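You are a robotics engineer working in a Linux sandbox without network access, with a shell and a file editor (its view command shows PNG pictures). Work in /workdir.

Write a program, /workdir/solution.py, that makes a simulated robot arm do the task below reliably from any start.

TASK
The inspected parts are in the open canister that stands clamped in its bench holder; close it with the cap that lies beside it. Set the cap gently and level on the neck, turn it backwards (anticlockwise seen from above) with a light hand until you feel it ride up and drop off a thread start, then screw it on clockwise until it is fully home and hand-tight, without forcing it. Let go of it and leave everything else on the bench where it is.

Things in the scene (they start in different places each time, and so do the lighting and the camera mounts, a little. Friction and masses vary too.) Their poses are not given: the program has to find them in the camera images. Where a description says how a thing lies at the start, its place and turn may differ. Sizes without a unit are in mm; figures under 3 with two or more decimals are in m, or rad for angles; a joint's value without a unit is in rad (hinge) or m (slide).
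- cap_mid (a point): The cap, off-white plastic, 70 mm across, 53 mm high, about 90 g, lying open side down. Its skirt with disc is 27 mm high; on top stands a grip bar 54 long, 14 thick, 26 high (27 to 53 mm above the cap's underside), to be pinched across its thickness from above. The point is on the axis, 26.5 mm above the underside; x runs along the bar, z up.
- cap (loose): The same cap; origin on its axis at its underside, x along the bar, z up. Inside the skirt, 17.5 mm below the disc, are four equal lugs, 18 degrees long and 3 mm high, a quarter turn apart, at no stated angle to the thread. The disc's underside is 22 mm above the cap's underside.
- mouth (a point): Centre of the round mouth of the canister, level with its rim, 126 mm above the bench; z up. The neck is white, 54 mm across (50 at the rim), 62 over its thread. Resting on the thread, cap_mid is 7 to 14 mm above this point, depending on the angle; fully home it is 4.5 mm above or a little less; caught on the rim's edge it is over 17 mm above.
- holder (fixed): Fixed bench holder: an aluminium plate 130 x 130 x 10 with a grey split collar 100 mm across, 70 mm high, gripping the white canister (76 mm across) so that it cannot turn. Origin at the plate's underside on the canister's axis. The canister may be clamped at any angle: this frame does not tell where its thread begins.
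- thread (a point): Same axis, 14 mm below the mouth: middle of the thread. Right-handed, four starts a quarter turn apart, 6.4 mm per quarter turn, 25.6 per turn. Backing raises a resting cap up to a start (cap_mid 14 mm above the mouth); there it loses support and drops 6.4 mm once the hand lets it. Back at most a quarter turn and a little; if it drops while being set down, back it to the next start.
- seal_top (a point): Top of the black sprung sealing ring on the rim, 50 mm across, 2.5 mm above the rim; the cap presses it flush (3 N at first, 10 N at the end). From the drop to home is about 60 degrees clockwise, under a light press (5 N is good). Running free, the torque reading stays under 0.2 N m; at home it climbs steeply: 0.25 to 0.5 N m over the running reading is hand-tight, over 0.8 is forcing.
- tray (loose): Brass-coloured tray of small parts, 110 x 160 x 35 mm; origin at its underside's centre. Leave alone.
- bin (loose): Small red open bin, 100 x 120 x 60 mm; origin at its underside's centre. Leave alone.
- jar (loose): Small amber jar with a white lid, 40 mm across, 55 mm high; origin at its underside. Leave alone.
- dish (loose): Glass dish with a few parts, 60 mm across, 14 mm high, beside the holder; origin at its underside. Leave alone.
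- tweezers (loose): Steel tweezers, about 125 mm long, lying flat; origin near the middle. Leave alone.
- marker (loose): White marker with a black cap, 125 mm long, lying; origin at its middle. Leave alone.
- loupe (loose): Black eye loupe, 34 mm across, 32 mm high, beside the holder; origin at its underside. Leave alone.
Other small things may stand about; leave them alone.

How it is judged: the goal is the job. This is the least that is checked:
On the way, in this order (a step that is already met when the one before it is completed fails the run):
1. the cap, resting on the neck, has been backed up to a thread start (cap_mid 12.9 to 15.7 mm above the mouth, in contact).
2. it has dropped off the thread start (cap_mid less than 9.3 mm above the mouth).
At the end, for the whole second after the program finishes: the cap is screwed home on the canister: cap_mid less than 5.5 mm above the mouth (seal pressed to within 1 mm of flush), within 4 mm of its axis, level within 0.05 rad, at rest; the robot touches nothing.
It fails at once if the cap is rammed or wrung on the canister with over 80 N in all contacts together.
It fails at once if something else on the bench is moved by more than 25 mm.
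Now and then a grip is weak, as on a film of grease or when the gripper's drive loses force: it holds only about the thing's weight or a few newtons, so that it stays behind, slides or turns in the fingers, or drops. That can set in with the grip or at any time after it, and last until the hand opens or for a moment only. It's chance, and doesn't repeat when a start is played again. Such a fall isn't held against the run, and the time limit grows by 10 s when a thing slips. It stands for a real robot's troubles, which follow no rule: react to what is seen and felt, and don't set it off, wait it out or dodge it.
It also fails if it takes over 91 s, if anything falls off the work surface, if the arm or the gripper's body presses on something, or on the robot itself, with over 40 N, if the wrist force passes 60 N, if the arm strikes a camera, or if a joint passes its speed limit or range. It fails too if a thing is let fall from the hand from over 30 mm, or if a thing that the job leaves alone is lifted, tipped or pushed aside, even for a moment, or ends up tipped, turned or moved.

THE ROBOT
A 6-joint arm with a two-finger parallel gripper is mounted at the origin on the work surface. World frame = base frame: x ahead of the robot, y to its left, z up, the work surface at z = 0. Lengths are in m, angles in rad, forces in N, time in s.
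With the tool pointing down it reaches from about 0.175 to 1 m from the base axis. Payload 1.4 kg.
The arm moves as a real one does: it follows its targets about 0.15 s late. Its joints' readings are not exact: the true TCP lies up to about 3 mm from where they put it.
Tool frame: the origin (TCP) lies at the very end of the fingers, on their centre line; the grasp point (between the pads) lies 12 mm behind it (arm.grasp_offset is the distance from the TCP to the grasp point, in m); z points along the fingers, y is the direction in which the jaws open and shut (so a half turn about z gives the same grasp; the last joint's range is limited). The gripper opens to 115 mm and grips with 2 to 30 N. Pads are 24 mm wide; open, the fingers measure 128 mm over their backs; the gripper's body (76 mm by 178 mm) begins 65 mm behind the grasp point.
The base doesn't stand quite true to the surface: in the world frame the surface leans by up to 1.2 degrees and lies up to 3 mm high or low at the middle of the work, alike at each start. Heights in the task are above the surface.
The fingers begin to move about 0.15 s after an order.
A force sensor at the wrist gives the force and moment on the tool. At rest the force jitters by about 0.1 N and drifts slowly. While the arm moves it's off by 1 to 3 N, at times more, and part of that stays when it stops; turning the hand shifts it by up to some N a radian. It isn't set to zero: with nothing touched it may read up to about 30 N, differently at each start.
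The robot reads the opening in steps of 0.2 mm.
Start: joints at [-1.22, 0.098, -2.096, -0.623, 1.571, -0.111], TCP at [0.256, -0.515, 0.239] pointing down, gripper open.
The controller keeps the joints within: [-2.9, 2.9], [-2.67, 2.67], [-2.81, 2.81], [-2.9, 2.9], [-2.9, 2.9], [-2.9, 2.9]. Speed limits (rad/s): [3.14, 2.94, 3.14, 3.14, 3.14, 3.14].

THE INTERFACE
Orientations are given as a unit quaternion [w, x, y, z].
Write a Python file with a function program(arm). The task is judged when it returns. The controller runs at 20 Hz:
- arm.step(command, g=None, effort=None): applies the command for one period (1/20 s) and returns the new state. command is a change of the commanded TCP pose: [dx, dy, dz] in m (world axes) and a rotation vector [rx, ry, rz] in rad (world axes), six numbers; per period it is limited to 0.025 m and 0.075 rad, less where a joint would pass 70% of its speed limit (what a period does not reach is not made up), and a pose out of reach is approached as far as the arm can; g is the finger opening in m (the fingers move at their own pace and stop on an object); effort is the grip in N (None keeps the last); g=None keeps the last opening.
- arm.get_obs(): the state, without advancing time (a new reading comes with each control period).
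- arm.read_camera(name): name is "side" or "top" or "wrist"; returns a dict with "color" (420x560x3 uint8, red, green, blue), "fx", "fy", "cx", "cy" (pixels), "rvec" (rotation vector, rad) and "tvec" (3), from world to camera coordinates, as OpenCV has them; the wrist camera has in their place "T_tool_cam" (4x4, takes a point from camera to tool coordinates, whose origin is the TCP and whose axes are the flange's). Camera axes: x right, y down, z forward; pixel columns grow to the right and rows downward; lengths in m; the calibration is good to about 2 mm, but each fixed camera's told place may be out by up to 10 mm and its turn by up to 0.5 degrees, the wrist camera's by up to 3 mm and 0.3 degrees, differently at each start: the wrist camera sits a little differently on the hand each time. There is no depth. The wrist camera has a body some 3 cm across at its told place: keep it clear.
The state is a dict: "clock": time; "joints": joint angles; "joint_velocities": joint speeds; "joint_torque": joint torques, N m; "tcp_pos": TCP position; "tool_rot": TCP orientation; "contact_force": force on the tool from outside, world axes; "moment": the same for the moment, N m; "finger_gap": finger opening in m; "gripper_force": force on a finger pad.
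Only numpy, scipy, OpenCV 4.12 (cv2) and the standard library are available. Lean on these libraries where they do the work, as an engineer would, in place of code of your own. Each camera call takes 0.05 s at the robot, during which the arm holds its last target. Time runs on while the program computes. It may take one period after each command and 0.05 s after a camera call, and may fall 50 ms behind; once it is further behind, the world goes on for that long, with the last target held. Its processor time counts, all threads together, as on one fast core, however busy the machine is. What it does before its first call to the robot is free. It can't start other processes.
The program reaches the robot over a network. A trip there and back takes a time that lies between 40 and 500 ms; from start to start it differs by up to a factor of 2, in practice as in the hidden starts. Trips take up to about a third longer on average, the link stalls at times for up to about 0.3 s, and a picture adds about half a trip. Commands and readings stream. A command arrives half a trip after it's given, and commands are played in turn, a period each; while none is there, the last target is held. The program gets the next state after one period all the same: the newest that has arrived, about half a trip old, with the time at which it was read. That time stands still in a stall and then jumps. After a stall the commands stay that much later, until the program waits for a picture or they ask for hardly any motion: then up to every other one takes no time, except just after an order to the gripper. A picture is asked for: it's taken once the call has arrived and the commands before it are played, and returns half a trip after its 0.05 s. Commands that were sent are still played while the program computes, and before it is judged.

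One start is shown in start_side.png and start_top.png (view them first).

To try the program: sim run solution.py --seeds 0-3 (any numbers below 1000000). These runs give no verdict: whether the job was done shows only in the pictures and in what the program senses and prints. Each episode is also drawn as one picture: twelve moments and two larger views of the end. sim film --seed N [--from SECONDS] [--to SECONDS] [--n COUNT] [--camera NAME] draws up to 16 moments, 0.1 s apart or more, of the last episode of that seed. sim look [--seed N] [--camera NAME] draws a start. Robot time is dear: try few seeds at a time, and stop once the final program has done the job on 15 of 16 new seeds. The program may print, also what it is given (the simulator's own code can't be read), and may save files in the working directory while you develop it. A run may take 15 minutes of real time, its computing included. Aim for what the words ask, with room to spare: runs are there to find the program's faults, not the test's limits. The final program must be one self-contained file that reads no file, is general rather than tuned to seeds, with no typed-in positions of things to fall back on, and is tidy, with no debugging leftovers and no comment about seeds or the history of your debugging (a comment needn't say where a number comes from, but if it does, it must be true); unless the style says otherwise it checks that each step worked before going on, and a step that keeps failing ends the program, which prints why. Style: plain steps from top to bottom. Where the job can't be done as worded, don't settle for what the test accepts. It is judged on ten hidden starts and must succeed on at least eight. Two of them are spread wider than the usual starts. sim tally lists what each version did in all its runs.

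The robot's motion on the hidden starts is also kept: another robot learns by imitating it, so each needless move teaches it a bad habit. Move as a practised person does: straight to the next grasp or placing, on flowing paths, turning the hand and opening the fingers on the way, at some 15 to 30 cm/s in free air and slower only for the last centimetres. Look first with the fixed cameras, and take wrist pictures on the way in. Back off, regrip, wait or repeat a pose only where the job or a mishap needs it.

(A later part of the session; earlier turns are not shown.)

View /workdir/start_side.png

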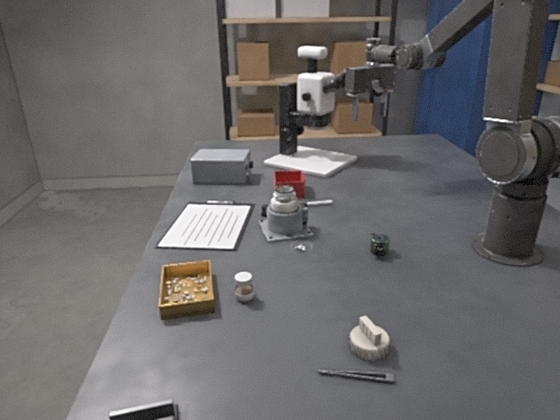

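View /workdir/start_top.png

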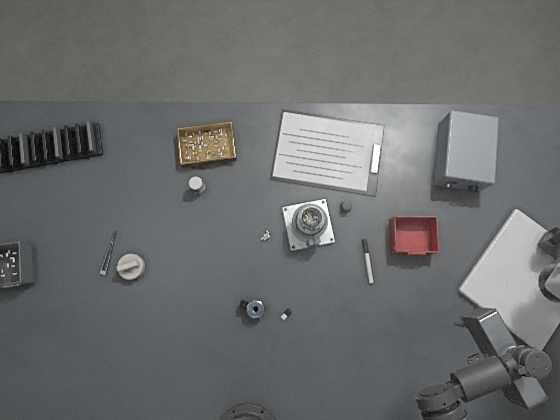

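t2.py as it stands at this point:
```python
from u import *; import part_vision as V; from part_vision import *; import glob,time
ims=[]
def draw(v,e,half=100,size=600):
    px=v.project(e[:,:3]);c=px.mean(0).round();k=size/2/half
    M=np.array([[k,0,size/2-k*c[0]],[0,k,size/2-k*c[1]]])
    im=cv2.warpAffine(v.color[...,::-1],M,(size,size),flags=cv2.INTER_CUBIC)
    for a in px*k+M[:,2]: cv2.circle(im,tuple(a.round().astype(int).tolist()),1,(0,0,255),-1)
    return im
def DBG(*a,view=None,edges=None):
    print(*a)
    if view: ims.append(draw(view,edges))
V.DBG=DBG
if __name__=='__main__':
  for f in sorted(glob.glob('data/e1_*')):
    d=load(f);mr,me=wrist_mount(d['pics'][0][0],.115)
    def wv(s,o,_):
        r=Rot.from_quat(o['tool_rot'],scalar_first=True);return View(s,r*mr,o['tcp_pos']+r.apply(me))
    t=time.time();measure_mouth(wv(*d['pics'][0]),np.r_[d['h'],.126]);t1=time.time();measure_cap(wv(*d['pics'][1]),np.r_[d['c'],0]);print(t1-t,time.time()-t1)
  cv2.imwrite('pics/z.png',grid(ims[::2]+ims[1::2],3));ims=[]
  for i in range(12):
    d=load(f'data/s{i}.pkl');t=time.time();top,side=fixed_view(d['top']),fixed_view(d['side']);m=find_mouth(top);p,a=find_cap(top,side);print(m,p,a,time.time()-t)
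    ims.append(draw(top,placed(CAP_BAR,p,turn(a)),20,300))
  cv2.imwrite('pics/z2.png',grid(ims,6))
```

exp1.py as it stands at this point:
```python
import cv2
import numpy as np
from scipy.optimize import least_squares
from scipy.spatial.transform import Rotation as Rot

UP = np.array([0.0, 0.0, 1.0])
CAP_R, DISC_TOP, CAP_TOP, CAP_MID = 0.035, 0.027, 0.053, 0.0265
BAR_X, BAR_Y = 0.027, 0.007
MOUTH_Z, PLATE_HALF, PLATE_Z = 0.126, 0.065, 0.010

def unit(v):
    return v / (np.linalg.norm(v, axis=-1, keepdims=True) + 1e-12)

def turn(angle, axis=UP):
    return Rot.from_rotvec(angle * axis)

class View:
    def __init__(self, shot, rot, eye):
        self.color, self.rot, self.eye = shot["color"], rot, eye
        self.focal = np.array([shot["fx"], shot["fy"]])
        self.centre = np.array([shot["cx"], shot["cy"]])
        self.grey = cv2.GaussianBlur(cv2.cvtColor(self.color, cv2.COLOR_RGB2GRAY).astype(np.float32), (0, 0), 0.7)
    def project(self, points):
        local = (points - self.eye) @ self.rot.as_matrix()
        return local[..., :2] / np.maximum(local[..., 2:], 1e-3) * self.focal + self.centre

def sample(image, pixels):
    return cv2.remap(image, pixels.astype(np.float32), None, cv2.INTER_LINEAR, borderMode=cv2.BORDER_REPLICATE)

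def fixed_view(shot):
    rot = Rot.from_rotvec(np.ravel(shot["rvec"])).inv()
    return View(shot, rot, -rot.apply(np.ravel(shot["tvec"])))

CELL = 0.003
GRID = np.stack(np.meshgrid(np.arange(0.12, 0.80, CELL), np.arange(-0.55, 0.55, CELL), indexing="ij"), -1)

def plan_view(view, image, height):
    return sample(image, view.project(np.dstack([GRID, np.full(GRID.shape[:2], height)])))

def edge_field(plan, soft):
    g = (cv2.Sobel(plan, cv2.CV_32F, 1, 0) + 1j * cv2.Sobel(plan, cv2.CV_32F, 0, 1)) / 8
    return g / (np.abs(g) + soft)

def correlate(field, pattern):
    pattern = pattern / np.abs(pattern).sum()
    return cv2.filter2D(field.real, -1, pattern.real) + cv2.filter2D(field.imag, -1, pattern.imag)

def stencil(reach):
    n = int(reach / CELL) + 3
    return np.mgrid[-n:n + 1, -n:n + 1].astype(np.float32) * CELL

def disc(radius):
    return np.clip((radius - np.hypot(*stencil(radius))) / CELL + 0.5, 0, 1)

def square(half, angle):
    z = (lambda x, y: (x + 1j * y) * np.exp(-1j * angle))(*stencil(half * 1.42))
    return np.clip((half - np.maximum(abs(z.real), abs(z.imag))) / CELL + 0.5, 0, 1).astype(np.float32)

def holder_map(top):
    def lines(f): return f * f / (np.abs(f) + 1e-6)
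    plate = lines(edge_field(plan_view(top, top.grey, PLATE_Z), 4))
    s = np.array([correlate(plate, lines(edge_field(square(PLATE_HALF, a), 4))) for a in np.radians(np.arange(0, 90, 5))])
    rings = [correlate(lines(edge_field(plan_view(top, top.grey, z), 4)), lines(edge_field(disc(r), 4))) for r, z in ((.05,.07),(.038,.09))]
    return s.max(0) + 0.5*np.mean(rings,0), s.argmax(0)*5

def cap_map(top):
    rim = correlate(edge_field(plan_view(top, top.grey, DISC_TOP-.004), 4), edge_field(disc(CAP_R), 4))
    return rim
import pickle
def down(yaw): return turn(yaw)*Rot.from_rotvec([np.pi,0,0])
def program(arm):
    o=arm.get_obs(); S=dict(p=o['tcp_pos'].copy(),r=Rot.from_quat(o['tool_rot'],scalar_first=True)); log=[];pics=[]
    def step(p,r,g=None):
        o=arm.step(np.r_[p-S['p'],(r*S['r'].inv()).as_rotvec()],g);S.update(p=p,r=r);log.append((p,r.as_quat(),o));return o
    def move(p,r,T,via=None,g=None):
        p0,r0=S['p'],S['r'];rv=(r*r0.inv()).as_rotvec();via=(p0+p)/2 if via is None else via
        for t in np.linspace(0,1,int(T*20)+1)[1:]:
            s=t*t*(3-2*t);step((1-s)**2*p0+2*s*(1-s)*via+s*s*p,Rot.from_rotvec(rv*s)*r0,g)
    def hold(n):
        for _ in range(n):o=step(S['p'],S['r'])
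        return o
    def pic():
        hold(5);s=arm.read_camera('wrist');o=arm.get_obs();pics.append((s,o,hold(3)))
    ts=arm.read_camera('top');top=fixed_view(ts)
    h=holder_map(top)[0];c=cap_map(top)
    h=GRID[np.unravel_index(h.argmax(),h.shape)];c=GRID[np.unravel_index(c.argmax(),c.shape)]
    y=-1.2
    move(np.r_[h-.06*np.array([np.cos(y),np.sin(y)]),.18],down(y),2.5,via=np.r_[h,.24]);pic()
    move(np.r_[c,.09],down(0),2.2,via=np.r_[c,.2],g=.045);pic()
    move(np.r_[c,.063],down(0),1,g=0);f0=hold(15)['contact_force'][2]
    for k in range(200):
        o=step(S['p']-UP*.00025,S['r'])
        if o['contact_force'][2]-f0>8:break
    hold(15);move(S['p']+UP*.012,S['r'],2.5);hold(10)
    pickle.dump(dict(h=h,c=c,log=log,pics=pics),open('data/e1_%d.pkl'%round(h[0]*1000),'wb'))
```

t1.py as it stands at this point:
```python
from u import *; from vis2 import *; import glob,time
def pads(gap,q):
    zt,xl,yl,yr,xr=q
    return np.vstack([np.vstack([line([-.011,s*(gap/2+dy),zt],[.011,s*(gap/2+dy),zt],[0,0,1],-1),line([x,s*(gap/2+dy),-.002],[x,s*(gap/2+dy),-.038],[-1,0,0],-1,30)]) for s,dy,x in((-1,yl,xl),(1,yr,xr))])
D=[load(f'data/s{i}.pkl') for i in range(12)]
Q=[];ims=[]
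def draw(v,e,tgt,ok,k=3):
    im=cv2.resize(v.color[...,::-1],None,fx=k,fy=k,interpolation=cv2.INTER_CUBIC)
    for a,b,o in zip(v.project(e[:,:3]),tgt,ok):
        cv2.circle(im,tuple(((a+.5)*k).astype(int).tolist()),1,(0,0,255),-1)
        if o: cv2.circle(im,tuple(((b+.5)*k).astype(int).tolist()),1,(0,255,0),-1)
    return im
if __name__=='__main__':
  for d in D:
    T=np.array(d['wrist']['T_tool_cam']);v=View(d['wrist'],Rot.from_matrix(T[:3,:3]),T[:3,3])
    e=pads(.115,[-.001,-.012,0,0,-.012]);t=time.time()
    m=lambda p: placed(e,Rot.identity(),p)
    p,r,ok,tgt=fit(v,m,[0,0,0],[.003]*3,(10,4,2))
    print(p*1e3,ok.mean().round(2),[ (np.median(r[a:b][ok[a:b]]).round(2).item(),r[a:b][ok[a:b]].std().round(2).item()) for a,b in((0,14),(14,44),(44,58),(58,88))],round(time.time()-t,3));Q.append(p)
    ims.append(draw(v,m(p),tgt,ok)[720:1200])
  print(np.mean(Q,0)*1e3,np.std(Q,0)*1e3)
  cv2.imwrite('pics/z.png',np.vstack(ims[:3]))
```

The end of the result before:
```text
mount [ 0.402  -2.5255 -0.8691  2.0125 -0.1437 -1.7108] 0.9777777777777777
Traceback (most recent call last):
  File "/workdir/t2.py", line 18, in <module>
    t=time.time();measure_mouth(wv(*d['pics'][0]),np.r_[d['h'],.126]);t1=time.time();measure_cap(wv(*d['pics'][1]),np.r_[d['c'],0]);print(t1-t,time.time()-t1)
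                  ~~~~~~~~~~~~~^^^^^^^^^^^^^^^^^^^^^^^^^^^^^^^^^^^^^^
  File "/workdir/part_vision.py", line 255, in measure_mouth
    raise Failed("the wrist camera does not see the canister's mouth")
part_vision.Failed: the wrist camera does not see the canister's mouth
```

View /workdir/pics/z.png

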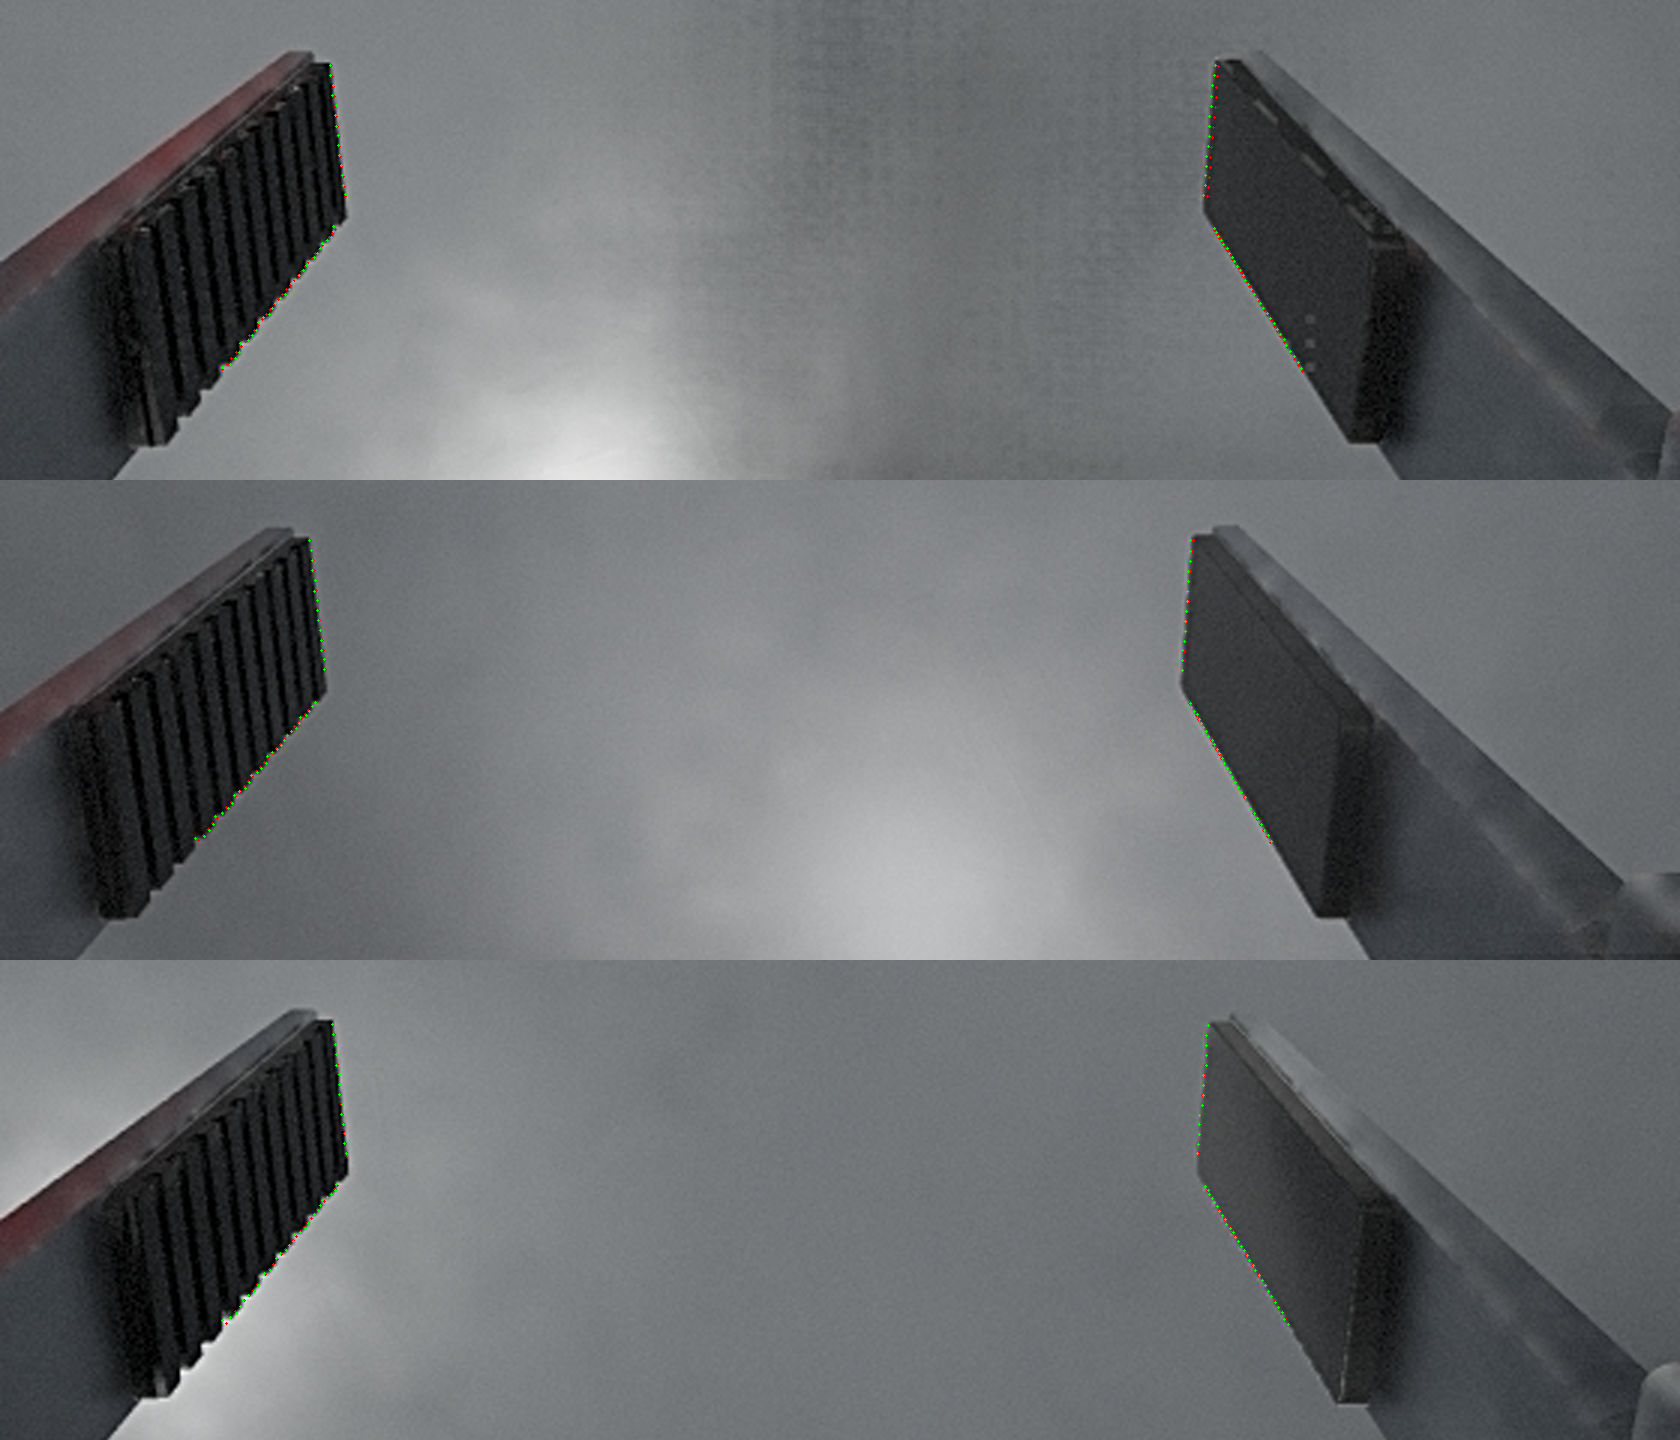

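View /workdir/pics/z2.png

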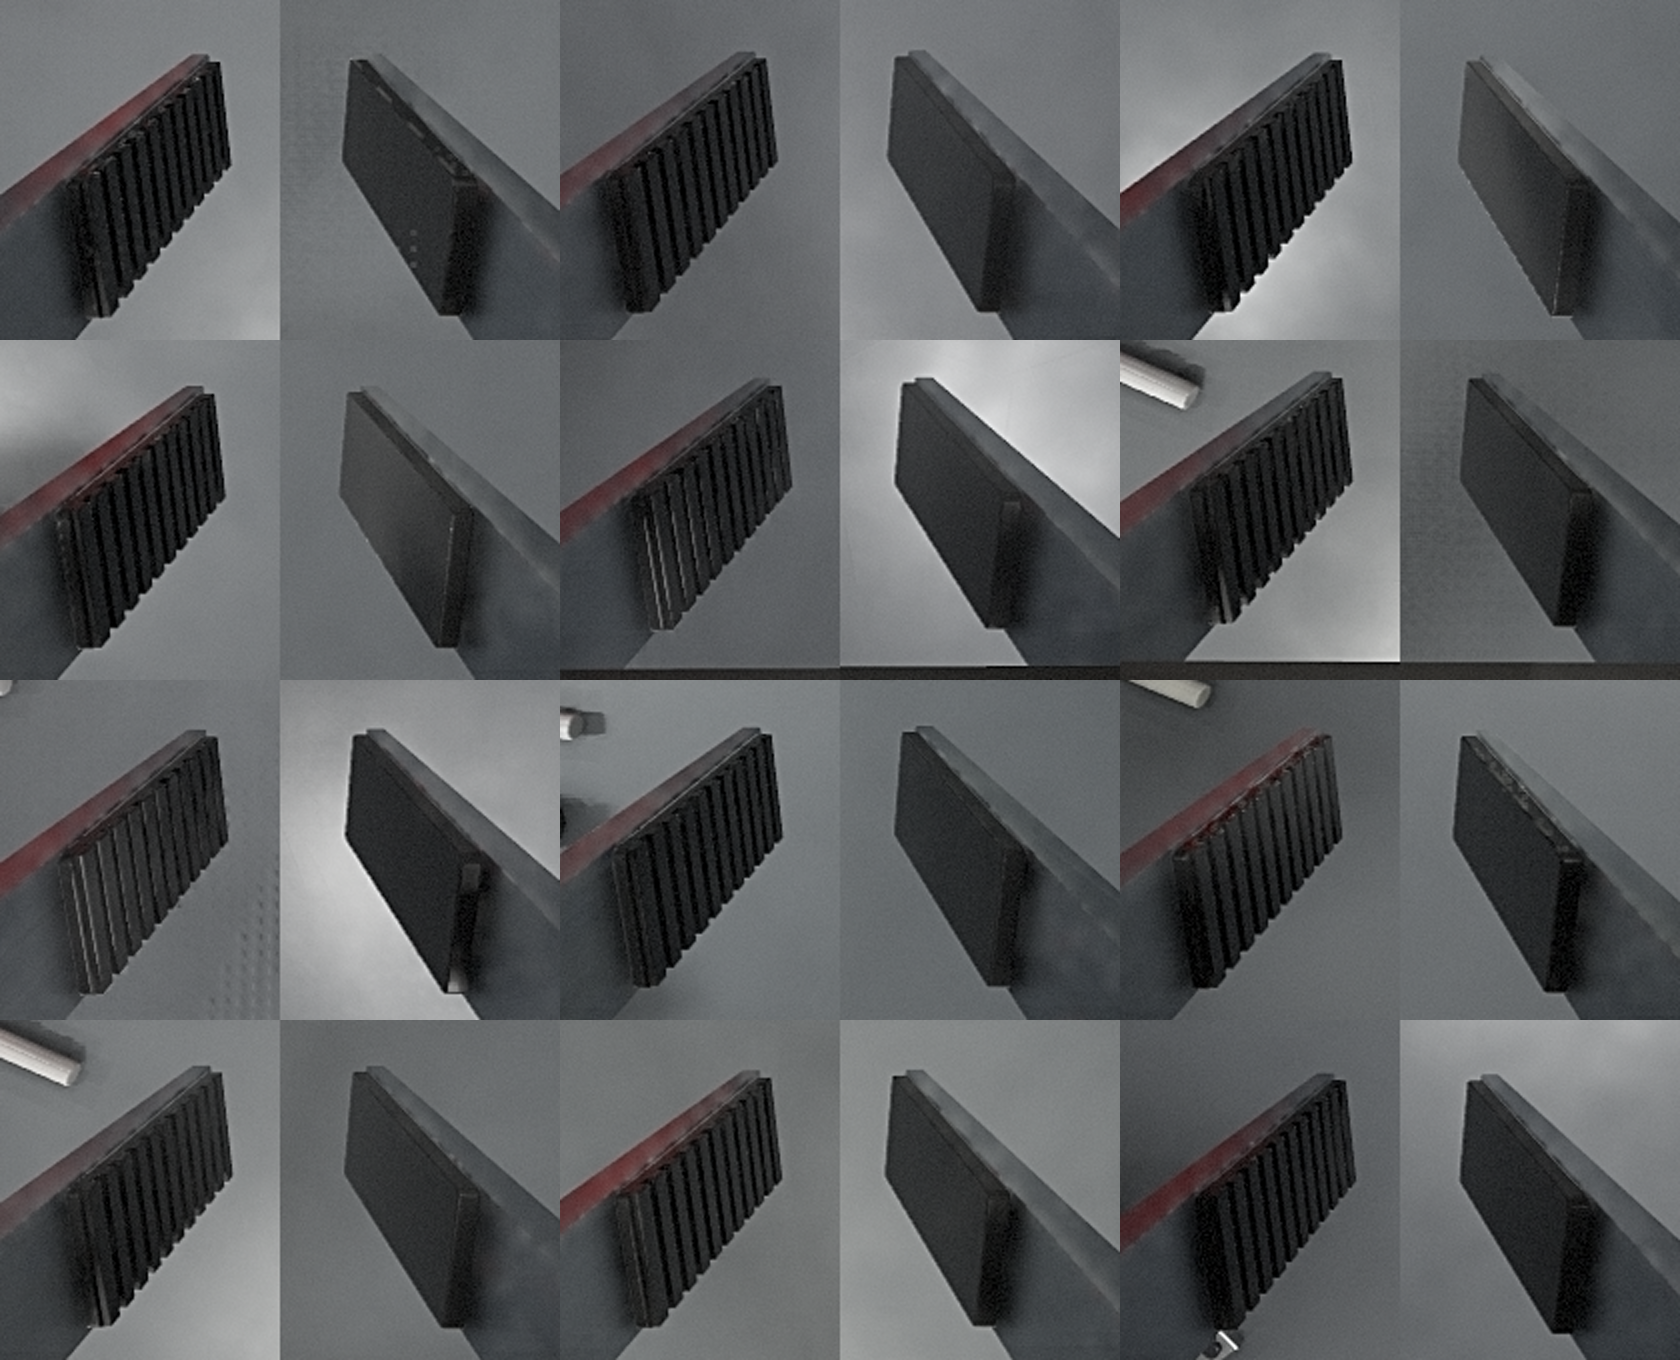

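```bash
cd /workdir; cat > t3.py <<'E'
from t2 import *
for f in sorted(glob.glob('data/e1_*')):
    d=load(f);mr,me=wrist_mount(d['pics'][0][0],.115)
    s,o,_=d['pics'][0];r=Rot.from_quat(o['tool_rot'],scalar_first=True);v=View(s,r*mr,o['tcp_pos']+r.apply(me))
    g=np.r_[d['h'],.129]
    for R in (.024,.025,.026,.027): print(R,slide(v,placed(ring(R,.0025,-1),g),.03))
    g=g+slide(v,placed(ring(.026,.0025,-1),g),.03)[1]
    for R,z,sh in((.026,.0025,-1),(.023,0.001,1),(.038,-.035,1),(.05,-.056,0)):
        print(R,fit(v,lambda p:placed(ring(p[2],z,sh),np.r_[p[:2],g[2]]),np.r_[g[:2],R],[.01]*3,(3,2)))
    a=max(np.radians(np.arange(0, 90, 2)), key=lambda a: slide(v, placed(PLATE, g, turn(a)), 0.003)[0])
    print(fit(v,lambda p:placed(PLATE,p[:3],turn(p[3])),np.r_[g,a],[.01]*3+[.1]))
E
python3 t3.py
```

```text
mount [ 0.402  -2.5255 -0.8691  2.0125 -0.1437 -1.7108] 0.9777777777777777
0.024 (np.float64(0.4921526286208104), array([ 0.008, -0.013,  0.   ]))
0.025 (np.float64(0.5366638612509702), array([ 0.006, -0.015,  0.   ]))
0.026 (np.float64(0.828155467234253), array([ 0.006, -0.014,  0.   ]))
0.027 (np.float64(0.4998811392928753), array([ 0.004, -0.015,  0.   ]))
0.026 (array([0.4292, 0.0176, 0.0258]), np.float64(0.9666666666666667))
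0.023 (array([0.4291, 0.0177, 0.0233]), np.float64(0.9888888888888889))
0.038 (array([0.4292, 0.0185, 0.0378]), np.float64(0.7888888888888889))
0.05 (array([0.429 , 0.0193, 0.0493]), np.float64(0.9))
(array([0.4294, 0.0209, 0.1221, 0.4474]), np.float64(0.8910891089108911))
mount [-0.6846 -0.0924  0.0827  0.2914  0.0911 -0.3804] 0.9444444444444444
0.024 (np.float64(0.5232799002803505), array([-0.015, -0.003,  0.   ]))
0.025 (np.float64(0.7794420190070797), array([-0.013, -0.005,  0.   ]))
0.026 (np.float64(0.8256541855633148), array([-0.013, -0.005,  0.   ]))
0.027 (np.float64(0.5644593643601398), array([-0.014, -0.006,  0.   ]))
0.026 (array([ 0.4371, -0.0536,  0.0257]), np.float64(1.0))
0.023 (array([ 0.4371, -0.0536,  0.0233]), np.float64(1.0))
0.038 (array([ 0.437 , -0.0526,  0.0377]), np.float64(0.8222222222222222))
0.05 (array([ 0.4371, -0.0522,  0.0491]), np.float64(0.9777777777777777))
(array([ 0.4367, -0.0506,  0.1225,  1.1579]), np.float64(0.9215686274509803))
mount [-0.0094  0.3581 -1.3299  3.2997 -0.3771 -3.2957] 0.9666666666666667
0.024 (np.float64(0.5415080325233036), array([-0.012, -0.001,  0.   ]))
0.025 (np.float64(0.7377254740774772), array([-0.01 , -0.001,  0.   ]))
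0.026 (np.float64(0.8438560059277086), array([-0.01 , -0.001,  0.   ]))
0.027 (np.float64(0.5478295753111254), array([-0.008,  0.   ,  0.   ]))
0.026 (array([ 0.5303, -0.0922,  0.0256]), np.float64(1.0))
0.023 (array([ 0.5304, -0.0922,  0.0232]), np.float64(1.0))
0.038 (array([ 0.5303, -0.0911,  0.0376]), np.float64(0.8333333333333334))
0.05 (array([ 0.5304, -0.0906,  0.049 ]), np.float64(0.9666666666666667))
(array([ 0.5305, -0.089 ,  0.122 ,  1.0833]), np.float64(0.9215686274509803))
```

```bash
cd /workdir; python3 - <<'E'
s=open('exp1.py').read()
i=s.index("    y=-1.2")
s=s[:i].replace("hold(5);s=","hold(9);s=")+'''    pic()
    first=True
    for y,dx,dy,z in [(-1.5,.06,0,.18),(-1.5,0,0,.17),(-.7,.06,.06,.2),(0,.06,0,.18),(0,.03,0,.27),(.7,.06,-.07,.2),(1.6,.06,0,.18),(1.6,.01,0,.16)]:
        move(np.r_[h,z]-turn(y).apply([dx,dy,0]),down(y),2.5 if first else 1.2,via=np.r_[h,.24] if first else None);pic();first=False
    move(np.r_[c,.2],down(1.6),2,via=np.r_[h,.22]);pic()
    for y,z in [(1.6,.09),(0,.13),(-1.5,.09)]:
        move(np.r_[c,z],down(y),2);pic()
    pickle.dump(dict(h=h,c=c,log=log,pics=pics),open('data/e2_%d.pkl'%round(h[0]*1000),'wb'))
'''
open('exp2.py','w').write(s)
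E
sim run exp2.py --seeds 0-1
sed -i 's/^SEAL = .*/SEAL = np.vstack([ring(SEAL_OUTER, SEAL_PROUD, -1), ring(SEAL_INNER, SEAL_PROUD \/ 2, 1)])/; s/^MOUTH_HEIGHT, SEAL_RADIUS.*/MOUTH_HEIGHT, SEAL_INNER, SEAL_OUTER, SEAL_PROUD = 0.126, 0.0233, 0.0257, 0.0025/' part_vision.py
cat > t4.py <<'E'
from t2 import *
for f in sorted(glob.glob('data/e2_*')):
    d=load(f);mr,me=wrist_mount(d['pics'][0][0],.115)
    def wv(s,o,_):
        r=Rot.from_quat(o['tool_rot'],scalar_first=True);return View(s,r*mr,o['tcp_pos']+r.apply(me))
    for p in d['pics'][1:9]: measure_mouth(wv(*p),np.r_[d['h'],.126])
    for p in d['pics'][9:]: measure_cap(wv(*p),np.r_[d['c'],0])
    print(np.array([np.r_[p[1]['contact_force'],p[1]['moment'],p[1]['joints'][5]] for p in d['pics']]).round(2))
cv2.imwrite('pics/z.png',cv2.resize(grid(ims[:12],4),None,fx=.8,fy=.8))
E
python3 t4.py
```

```text
seed 0: ran (33.74 s, 0.18 s of it while the program computed)
  peaks (forces smoothed over 0.04 s; joint_speed as a share of its limit): {'wrist_N': 0.73, 'joint_speed': 0.38}
seed 1: ran (33.81 s, 0.17 s of it while the program computed)
  peaks (forces smoothed over 0.04 s; joint_speed as a share of its limit): {'wrist_N': 0.79, 'joint_speed': 0.41}
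seed 0 drawn, picture: /workdir/pics/film_17_0.png
seed 1 drawn, picture: /workdir/pics/film_17_1.png
2 run
mount [ 0.307  -2.5527 -0.8734  2.5572 -0.3755 -2.197 ] 0.9666666666666667
mouth [0.4293 0.0176 0.1291] [0.4293 0.0176 0.1287 0.4513 0.0066 0.0143] 0.95 0.8713235294117647
mouth [0.4295 0.0167 0.1307] [0.4296 0.0169 0.1299 0.461  0.0019 0.0195] 0.9333333333333333 0.823943661971831
mouth [0.4284 0.0169 0.1306] [ 0.4287  0.0172  0.1291  0.4417 -0.0019  0.0208] 0.9277777777777778 0.8795620437956204
mouth [0.429  0.0166 0.13  ] [0.429  0.0166 0.1295 0.455  0.0058 0.0119] 0.9888888888888889 0.8442028985507246
mouth [0.4293 0.017  0.1313] [0.429  0.0169 0.1286 0.4502 0.0059 0.0193] 0.9888888888888889 0.9049295774647887
mouth [0.4284 0.0169 0.1302] [0.4285 0.0166 0.1295 0.4456 0.0041 0.0065] 0.8277777777777777 0.7640845070422535
mouth [0.4306 0.0156 0.1307] [0.4306 0.0155 0.1299 0.4477 0.0025 0.0121] 0.8888888888888888 0.7887323943661971
mouth [0.4301 0.0165 0.1304] [0.4301 0.016  0.1294 0.4456 0.0025 0.009 ] 0.7944444444444444 0.7323943661971831
cap [0.4355 0.3094 0.0028] [0.4356 0.3093 0.0027 1.5305] 0.8181818181818182
cap [0.4359 0.3086 0.0032] [0.4359 0.3084 0.0032 1.5242] 0.7219251336898396
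cap [0.4337 0.3107 0.003 ] [0.4337 0.3107 0.0027 1.5467] 0.6631016042780749
cap [0.4357 0.3121 0.0045] [0.4357 0.3119 0.0048 1.5259] 0.6631016042780749
[[ 0.6  -4.33 -1.87  0.01  0.   -0.   -0.11]
 [ 0.31 -4.37 -2.13  0.01 -0.01  0.02  1.57]
 [ 0.55 -4.22 -1.89  0.01 -0.01  0.02  1.42]
 [ 0.72 -3.97 -1.87  0.    0.01 -0.03  0.58]
 [ 1.08 -3.51 -1.99  0.    0.03 -0.05 -0.09]
 [ 1.   -3.65 -1.71  0.01  0.01 -0.06 -0.08]
 [ 0.83 -3.18 -2.25 -0.02  0.04 -0.06 -0.75]
 [ 0.16 -2.82 -1.96 -0.02  0.02 -0.01 -1.82]
 [-0.1  -3.31 -1.95 -0.03  0.02 -0.01 -1.7 ]
 [ 0.32 -3.12 -1.79 -0.02  0.02 -0.02 -1.06]
 [ 0.3  -2.99 -2.01 -0.02  0.02 -0.01 -1.06]
 [ 1.22 -3.63 -2.07 -0.    0.02 -0.06  0.54]
 [ 0.3  -4.36 -1.83 -0.01  0.    0.03  2.04]]
mount [-0.1055  0.363  -1.3584  3.5615 -0.4132 -3.9207] 0.9444444444444444
mouth [ 0.5305 -0.0922  0.1277] [ 0.5305 -0.0922  0.1274  1.0895  0.0084  0.0174] 1.0 0.8861209964412812
mouth [ 0.5308 -0.0937  0.1298] [ 0.5308 -0.0933  0.1288  1.0849  0.0137  0.0105] 0.8166666666666667 0.7394366197183099
mouth [ 0.5295 -0.0929  0.1291] [ 0.5298 -0.0925  0.1274  1.0868  0.0046  0.0257] 0.95 0.8767605633802817
mouth [ 0.53   -0.0932  0.1281] [ 0.53   -0.0932  0.127   1.0845  0.0065  0.0218] 1.0 0.8802816901408451
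mouth [ 0.5306 -0.0928  0.1298] [ 0.53   -0.0927  0.1262  1.0828  0.0017  0.0244] 0.9944444444444445 0.954225352112676
mouth [ 0.5296 -0.0933  0.1276] [ 0.5297 -0.0936  0.1268  1.0843  0.0034  0.0158] 0.8666666666666667 0.7429577464788732
mouth [ 0.5316 -0.0943  0.1287] [ 0.5315 -0.0944  0.1279  1.0846  0.0061  0.0188] 0.9888888888888889 0.8357142857142857
mouth [ 0.5311 -0.0935  0.1285] [ 0.531  -0.094   0.1275  1.0806  0.0102  0.0141] 0.7944444444444444 0.7147887323943662
cap [0.4621 0.1726 0.0039] [0.4623 0.1725 0.0039 1.0729] 0.8128342245989305
cap [0.4627 0.1718 0.0036] [0.4626 0.1718 0.0039 1.0745] 0.6844919786096256
cap [0.461  0.1733 0.0033] [0.4611 0.173  0.0032 1.0939] 0.7540106951871658
cap [0.4622 0.1744 0.0031] [0.4623 0.1745 0.0025 1.0423] 0.6042780748663101
[[ 2.41  4.51 -7.61  0.14 -0.01  0.03 -0.11]
 [ 2.61  4.3  -7.8   0.18 -0.01  0.05  1.32]
 [ 2.55  4.75 -7.46  0.18 -0.01  0.05  1.22]
 [ 1.89  4.54 -7.46  0.11  0.01  0.03  0.35]
 [ 1.08  4.4  -7.99  0.09 -0.02 -0.01 -0.32]
 [ 1.07  4.2  -7.44  0.08 -0.02 -0.   -0.3 ]
 [ 1.4   3.2  -7.62  0.07 -0.07 -0.02 -1.01]
 [ 1.33  2.78 -7.75  0.1  -0.12 -0.04 -1.99]
 [ 1.78  3.07 -7.37  0.1  -0.12 -0.04 -1.9 ]
 [ 1.56  3.   -7.63  0.1  -0.1  -0.02 -1.37]
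 [ 1.53  2.77 -7.13  0.1  -0.13 -0.03 -1.37]
 [ 1.42  4.53 -7.48  0.1  -0.02 -0.01  0.23]
 [ 2.94  4.62 -7.44  0.17 -0.02  0.05  1.73]]
```

```bash
cd /workdir; cat > t5.py <<'E'
from t2 import *
V.DBG=lambda *a,**k:None
obs=[];P0=[]
def targets(view,edges,reach=2.5):
    pixels,normals=view.trace(edges);off=np.arange(-reach,reach+.01,.1);ac=pixels[:,None]+off[:,None]*normals[:,None]
    fall=sample(view.grey,ac-normals[:,None]/2)-sample(view.grey,ac+normals[:,None]/2);st=np.where(edges[:,9:]==0,abs(fall),fall*edges[:,9:])
    return ac[np.arange(len(ac)),st.argmax(1)],normals,(sample(view.clear,ac).min(1)>.5)&(st.max(1)>3)
def HM(g): return np.vstack([ring(g[0],.0025,-1),ring(g[1],.00125,1),PLATE*np.r_[g[2],g[2],np.ones(8)]])
def CM(g): return np.vstack([ring(g[3],.027,1),ring(g[4],0,1),CAP_BAR])
g0=np.array([.0257,.0233,1,.035,.035])
for si,f in enumerate(sorted(glob.glob('data/e2_*'))):
    d=load(f);mr,me=wrist_mount(d['pics'][0][0],.115)
    for k,(s,o,_) in enumerate(d['pics']):
        if k==0: continue
        r=Rot.from_quat(o['tool_rot'],scalar_first=True);v=View(s,r*mr,o['tcp_pos']+r.apply(me));out={}
        V.DBG=lambda *a,**k:out.update(a=a,**k)
        if k<9:
            measure_mouth(v,np.r_[d['h'],.126]);e=out['edges'];t,n,ok=targets(v,e)
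            if k==1:P0.append(out['a'][2])
        else:
            p,a=measure_cap(v,np.r_[d['c'],0]);e=placed(CM(g0),p,turn(a));t,n,ok=targets(v,e);ok[90:180]&=np.sum((v.eye-e[90:180,:3])*e[90:180,6:9],1)>0
            if k==9:P0.append(out['a'][2])
        obs.append((si,k<9,r,o['tcp_pos'],mr,me,v,t,n,ok))
    V.DBG=lambda *a,**k:None
def res(x,split=False):
    R=[]
    for si,h,r,p,mr,me,v,t,n,ok in obs:
        q=x[13+10*si:23+10*si];tilt=Rot.from_euler('yx',q[4:6])
        e=placed(HM(x[8:13]),q[:3],tilt*turn(q[3])) if h else placed(CM(x[8:13]),q[6:9],tilt*turn(q[9]))
        dr=Rot.from_rotvec(x[5:8])
        l=(r*dr*mr).inv().apply(e[:,:3]-p-r.apply(dr.apply(me)+x[2:5]));u=l[:,:2]/l[:,2:]
        px=u*(1+x[0]*(u**2).sum(1,keepdims=True))*v.focal*(1+x[1])+v.centre
        R.append(((px-t)*n).sum(1)[ok])
    return R if split else np.concatenate(R)
x0=np.r_[np.zeros(8),g0,np.concatenate(P0)]
for fix in ([],[0,1]):
  x=least_squares(lambda x:np.r_[res(x),1e2*np.sinh(np.clip(x[fix]*0,-9,9))] if not fix else res(np.r_[0,0,x[2:]]),x0,loss='soft_l1',f_scale=.5,x_scale=1e-3,max_nfev=40).x
  if fix:x[:2]=0
  print(x[:2],x[2:8]*1e3,x[8:13]*1e3,'\n',x[13:].reshape(2,10));print(np.array([np.median(abs(r)) for r in res(x,True)]).round(2))
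E
python3 t5.py
```

View /workdir/pics/z.png

```text
[-0.0125 -0.0002] [  0.9782  -0.2804 106.6098  -2.5932  -0.3426  -0.0726] [ 26.1388  23.5074 993.1107  35.019   34.2941] 
 [[ 0.43    0.0166  0.0213  0.4481  0.0012  0.0195  0.4357  0.3111 -0.1013  1.5261]
 [ 0.5309 -0.0932  0.0195  1.0846  0.0005  0.0211  0.4623  0.1737 -0.1032  1.0758]]
[0.66 0.41 0.48 0.3  0.31 0.38 0.7  0.52 0.63 0.64 0.87 0.75 0.42 0.41 0.46 0.32 0.38 0.34 0.51 0.49 0.48 0.78 0.44 0.95]
[0. 0.] [  1.0538  -0.2736 111.1958  -2.5309   0.0645  -0.0593] [ 26.1508  23.5172 992.6227  35.0507  34.348 ] 
 [[ 0.43    0.0166  0.0162  0.4479  0.0016  0.0195  0.4357  0.3111 -0.1063  1.5262]
 [ 0.5309 -0.0932  0.0145  1.0846  0.0007  0.0211  0.4623  0.1737 -0.1081  1.0757]]
[0.67 0.38 0.47 0.33 0.32 0.38 0.7  0.55 0.65 0.65 0.85 0.75 0.43 0.4  0.47 0.33 0.39 0.38 0.51 0.5  0.51 0.81 0.42 0.94]
```

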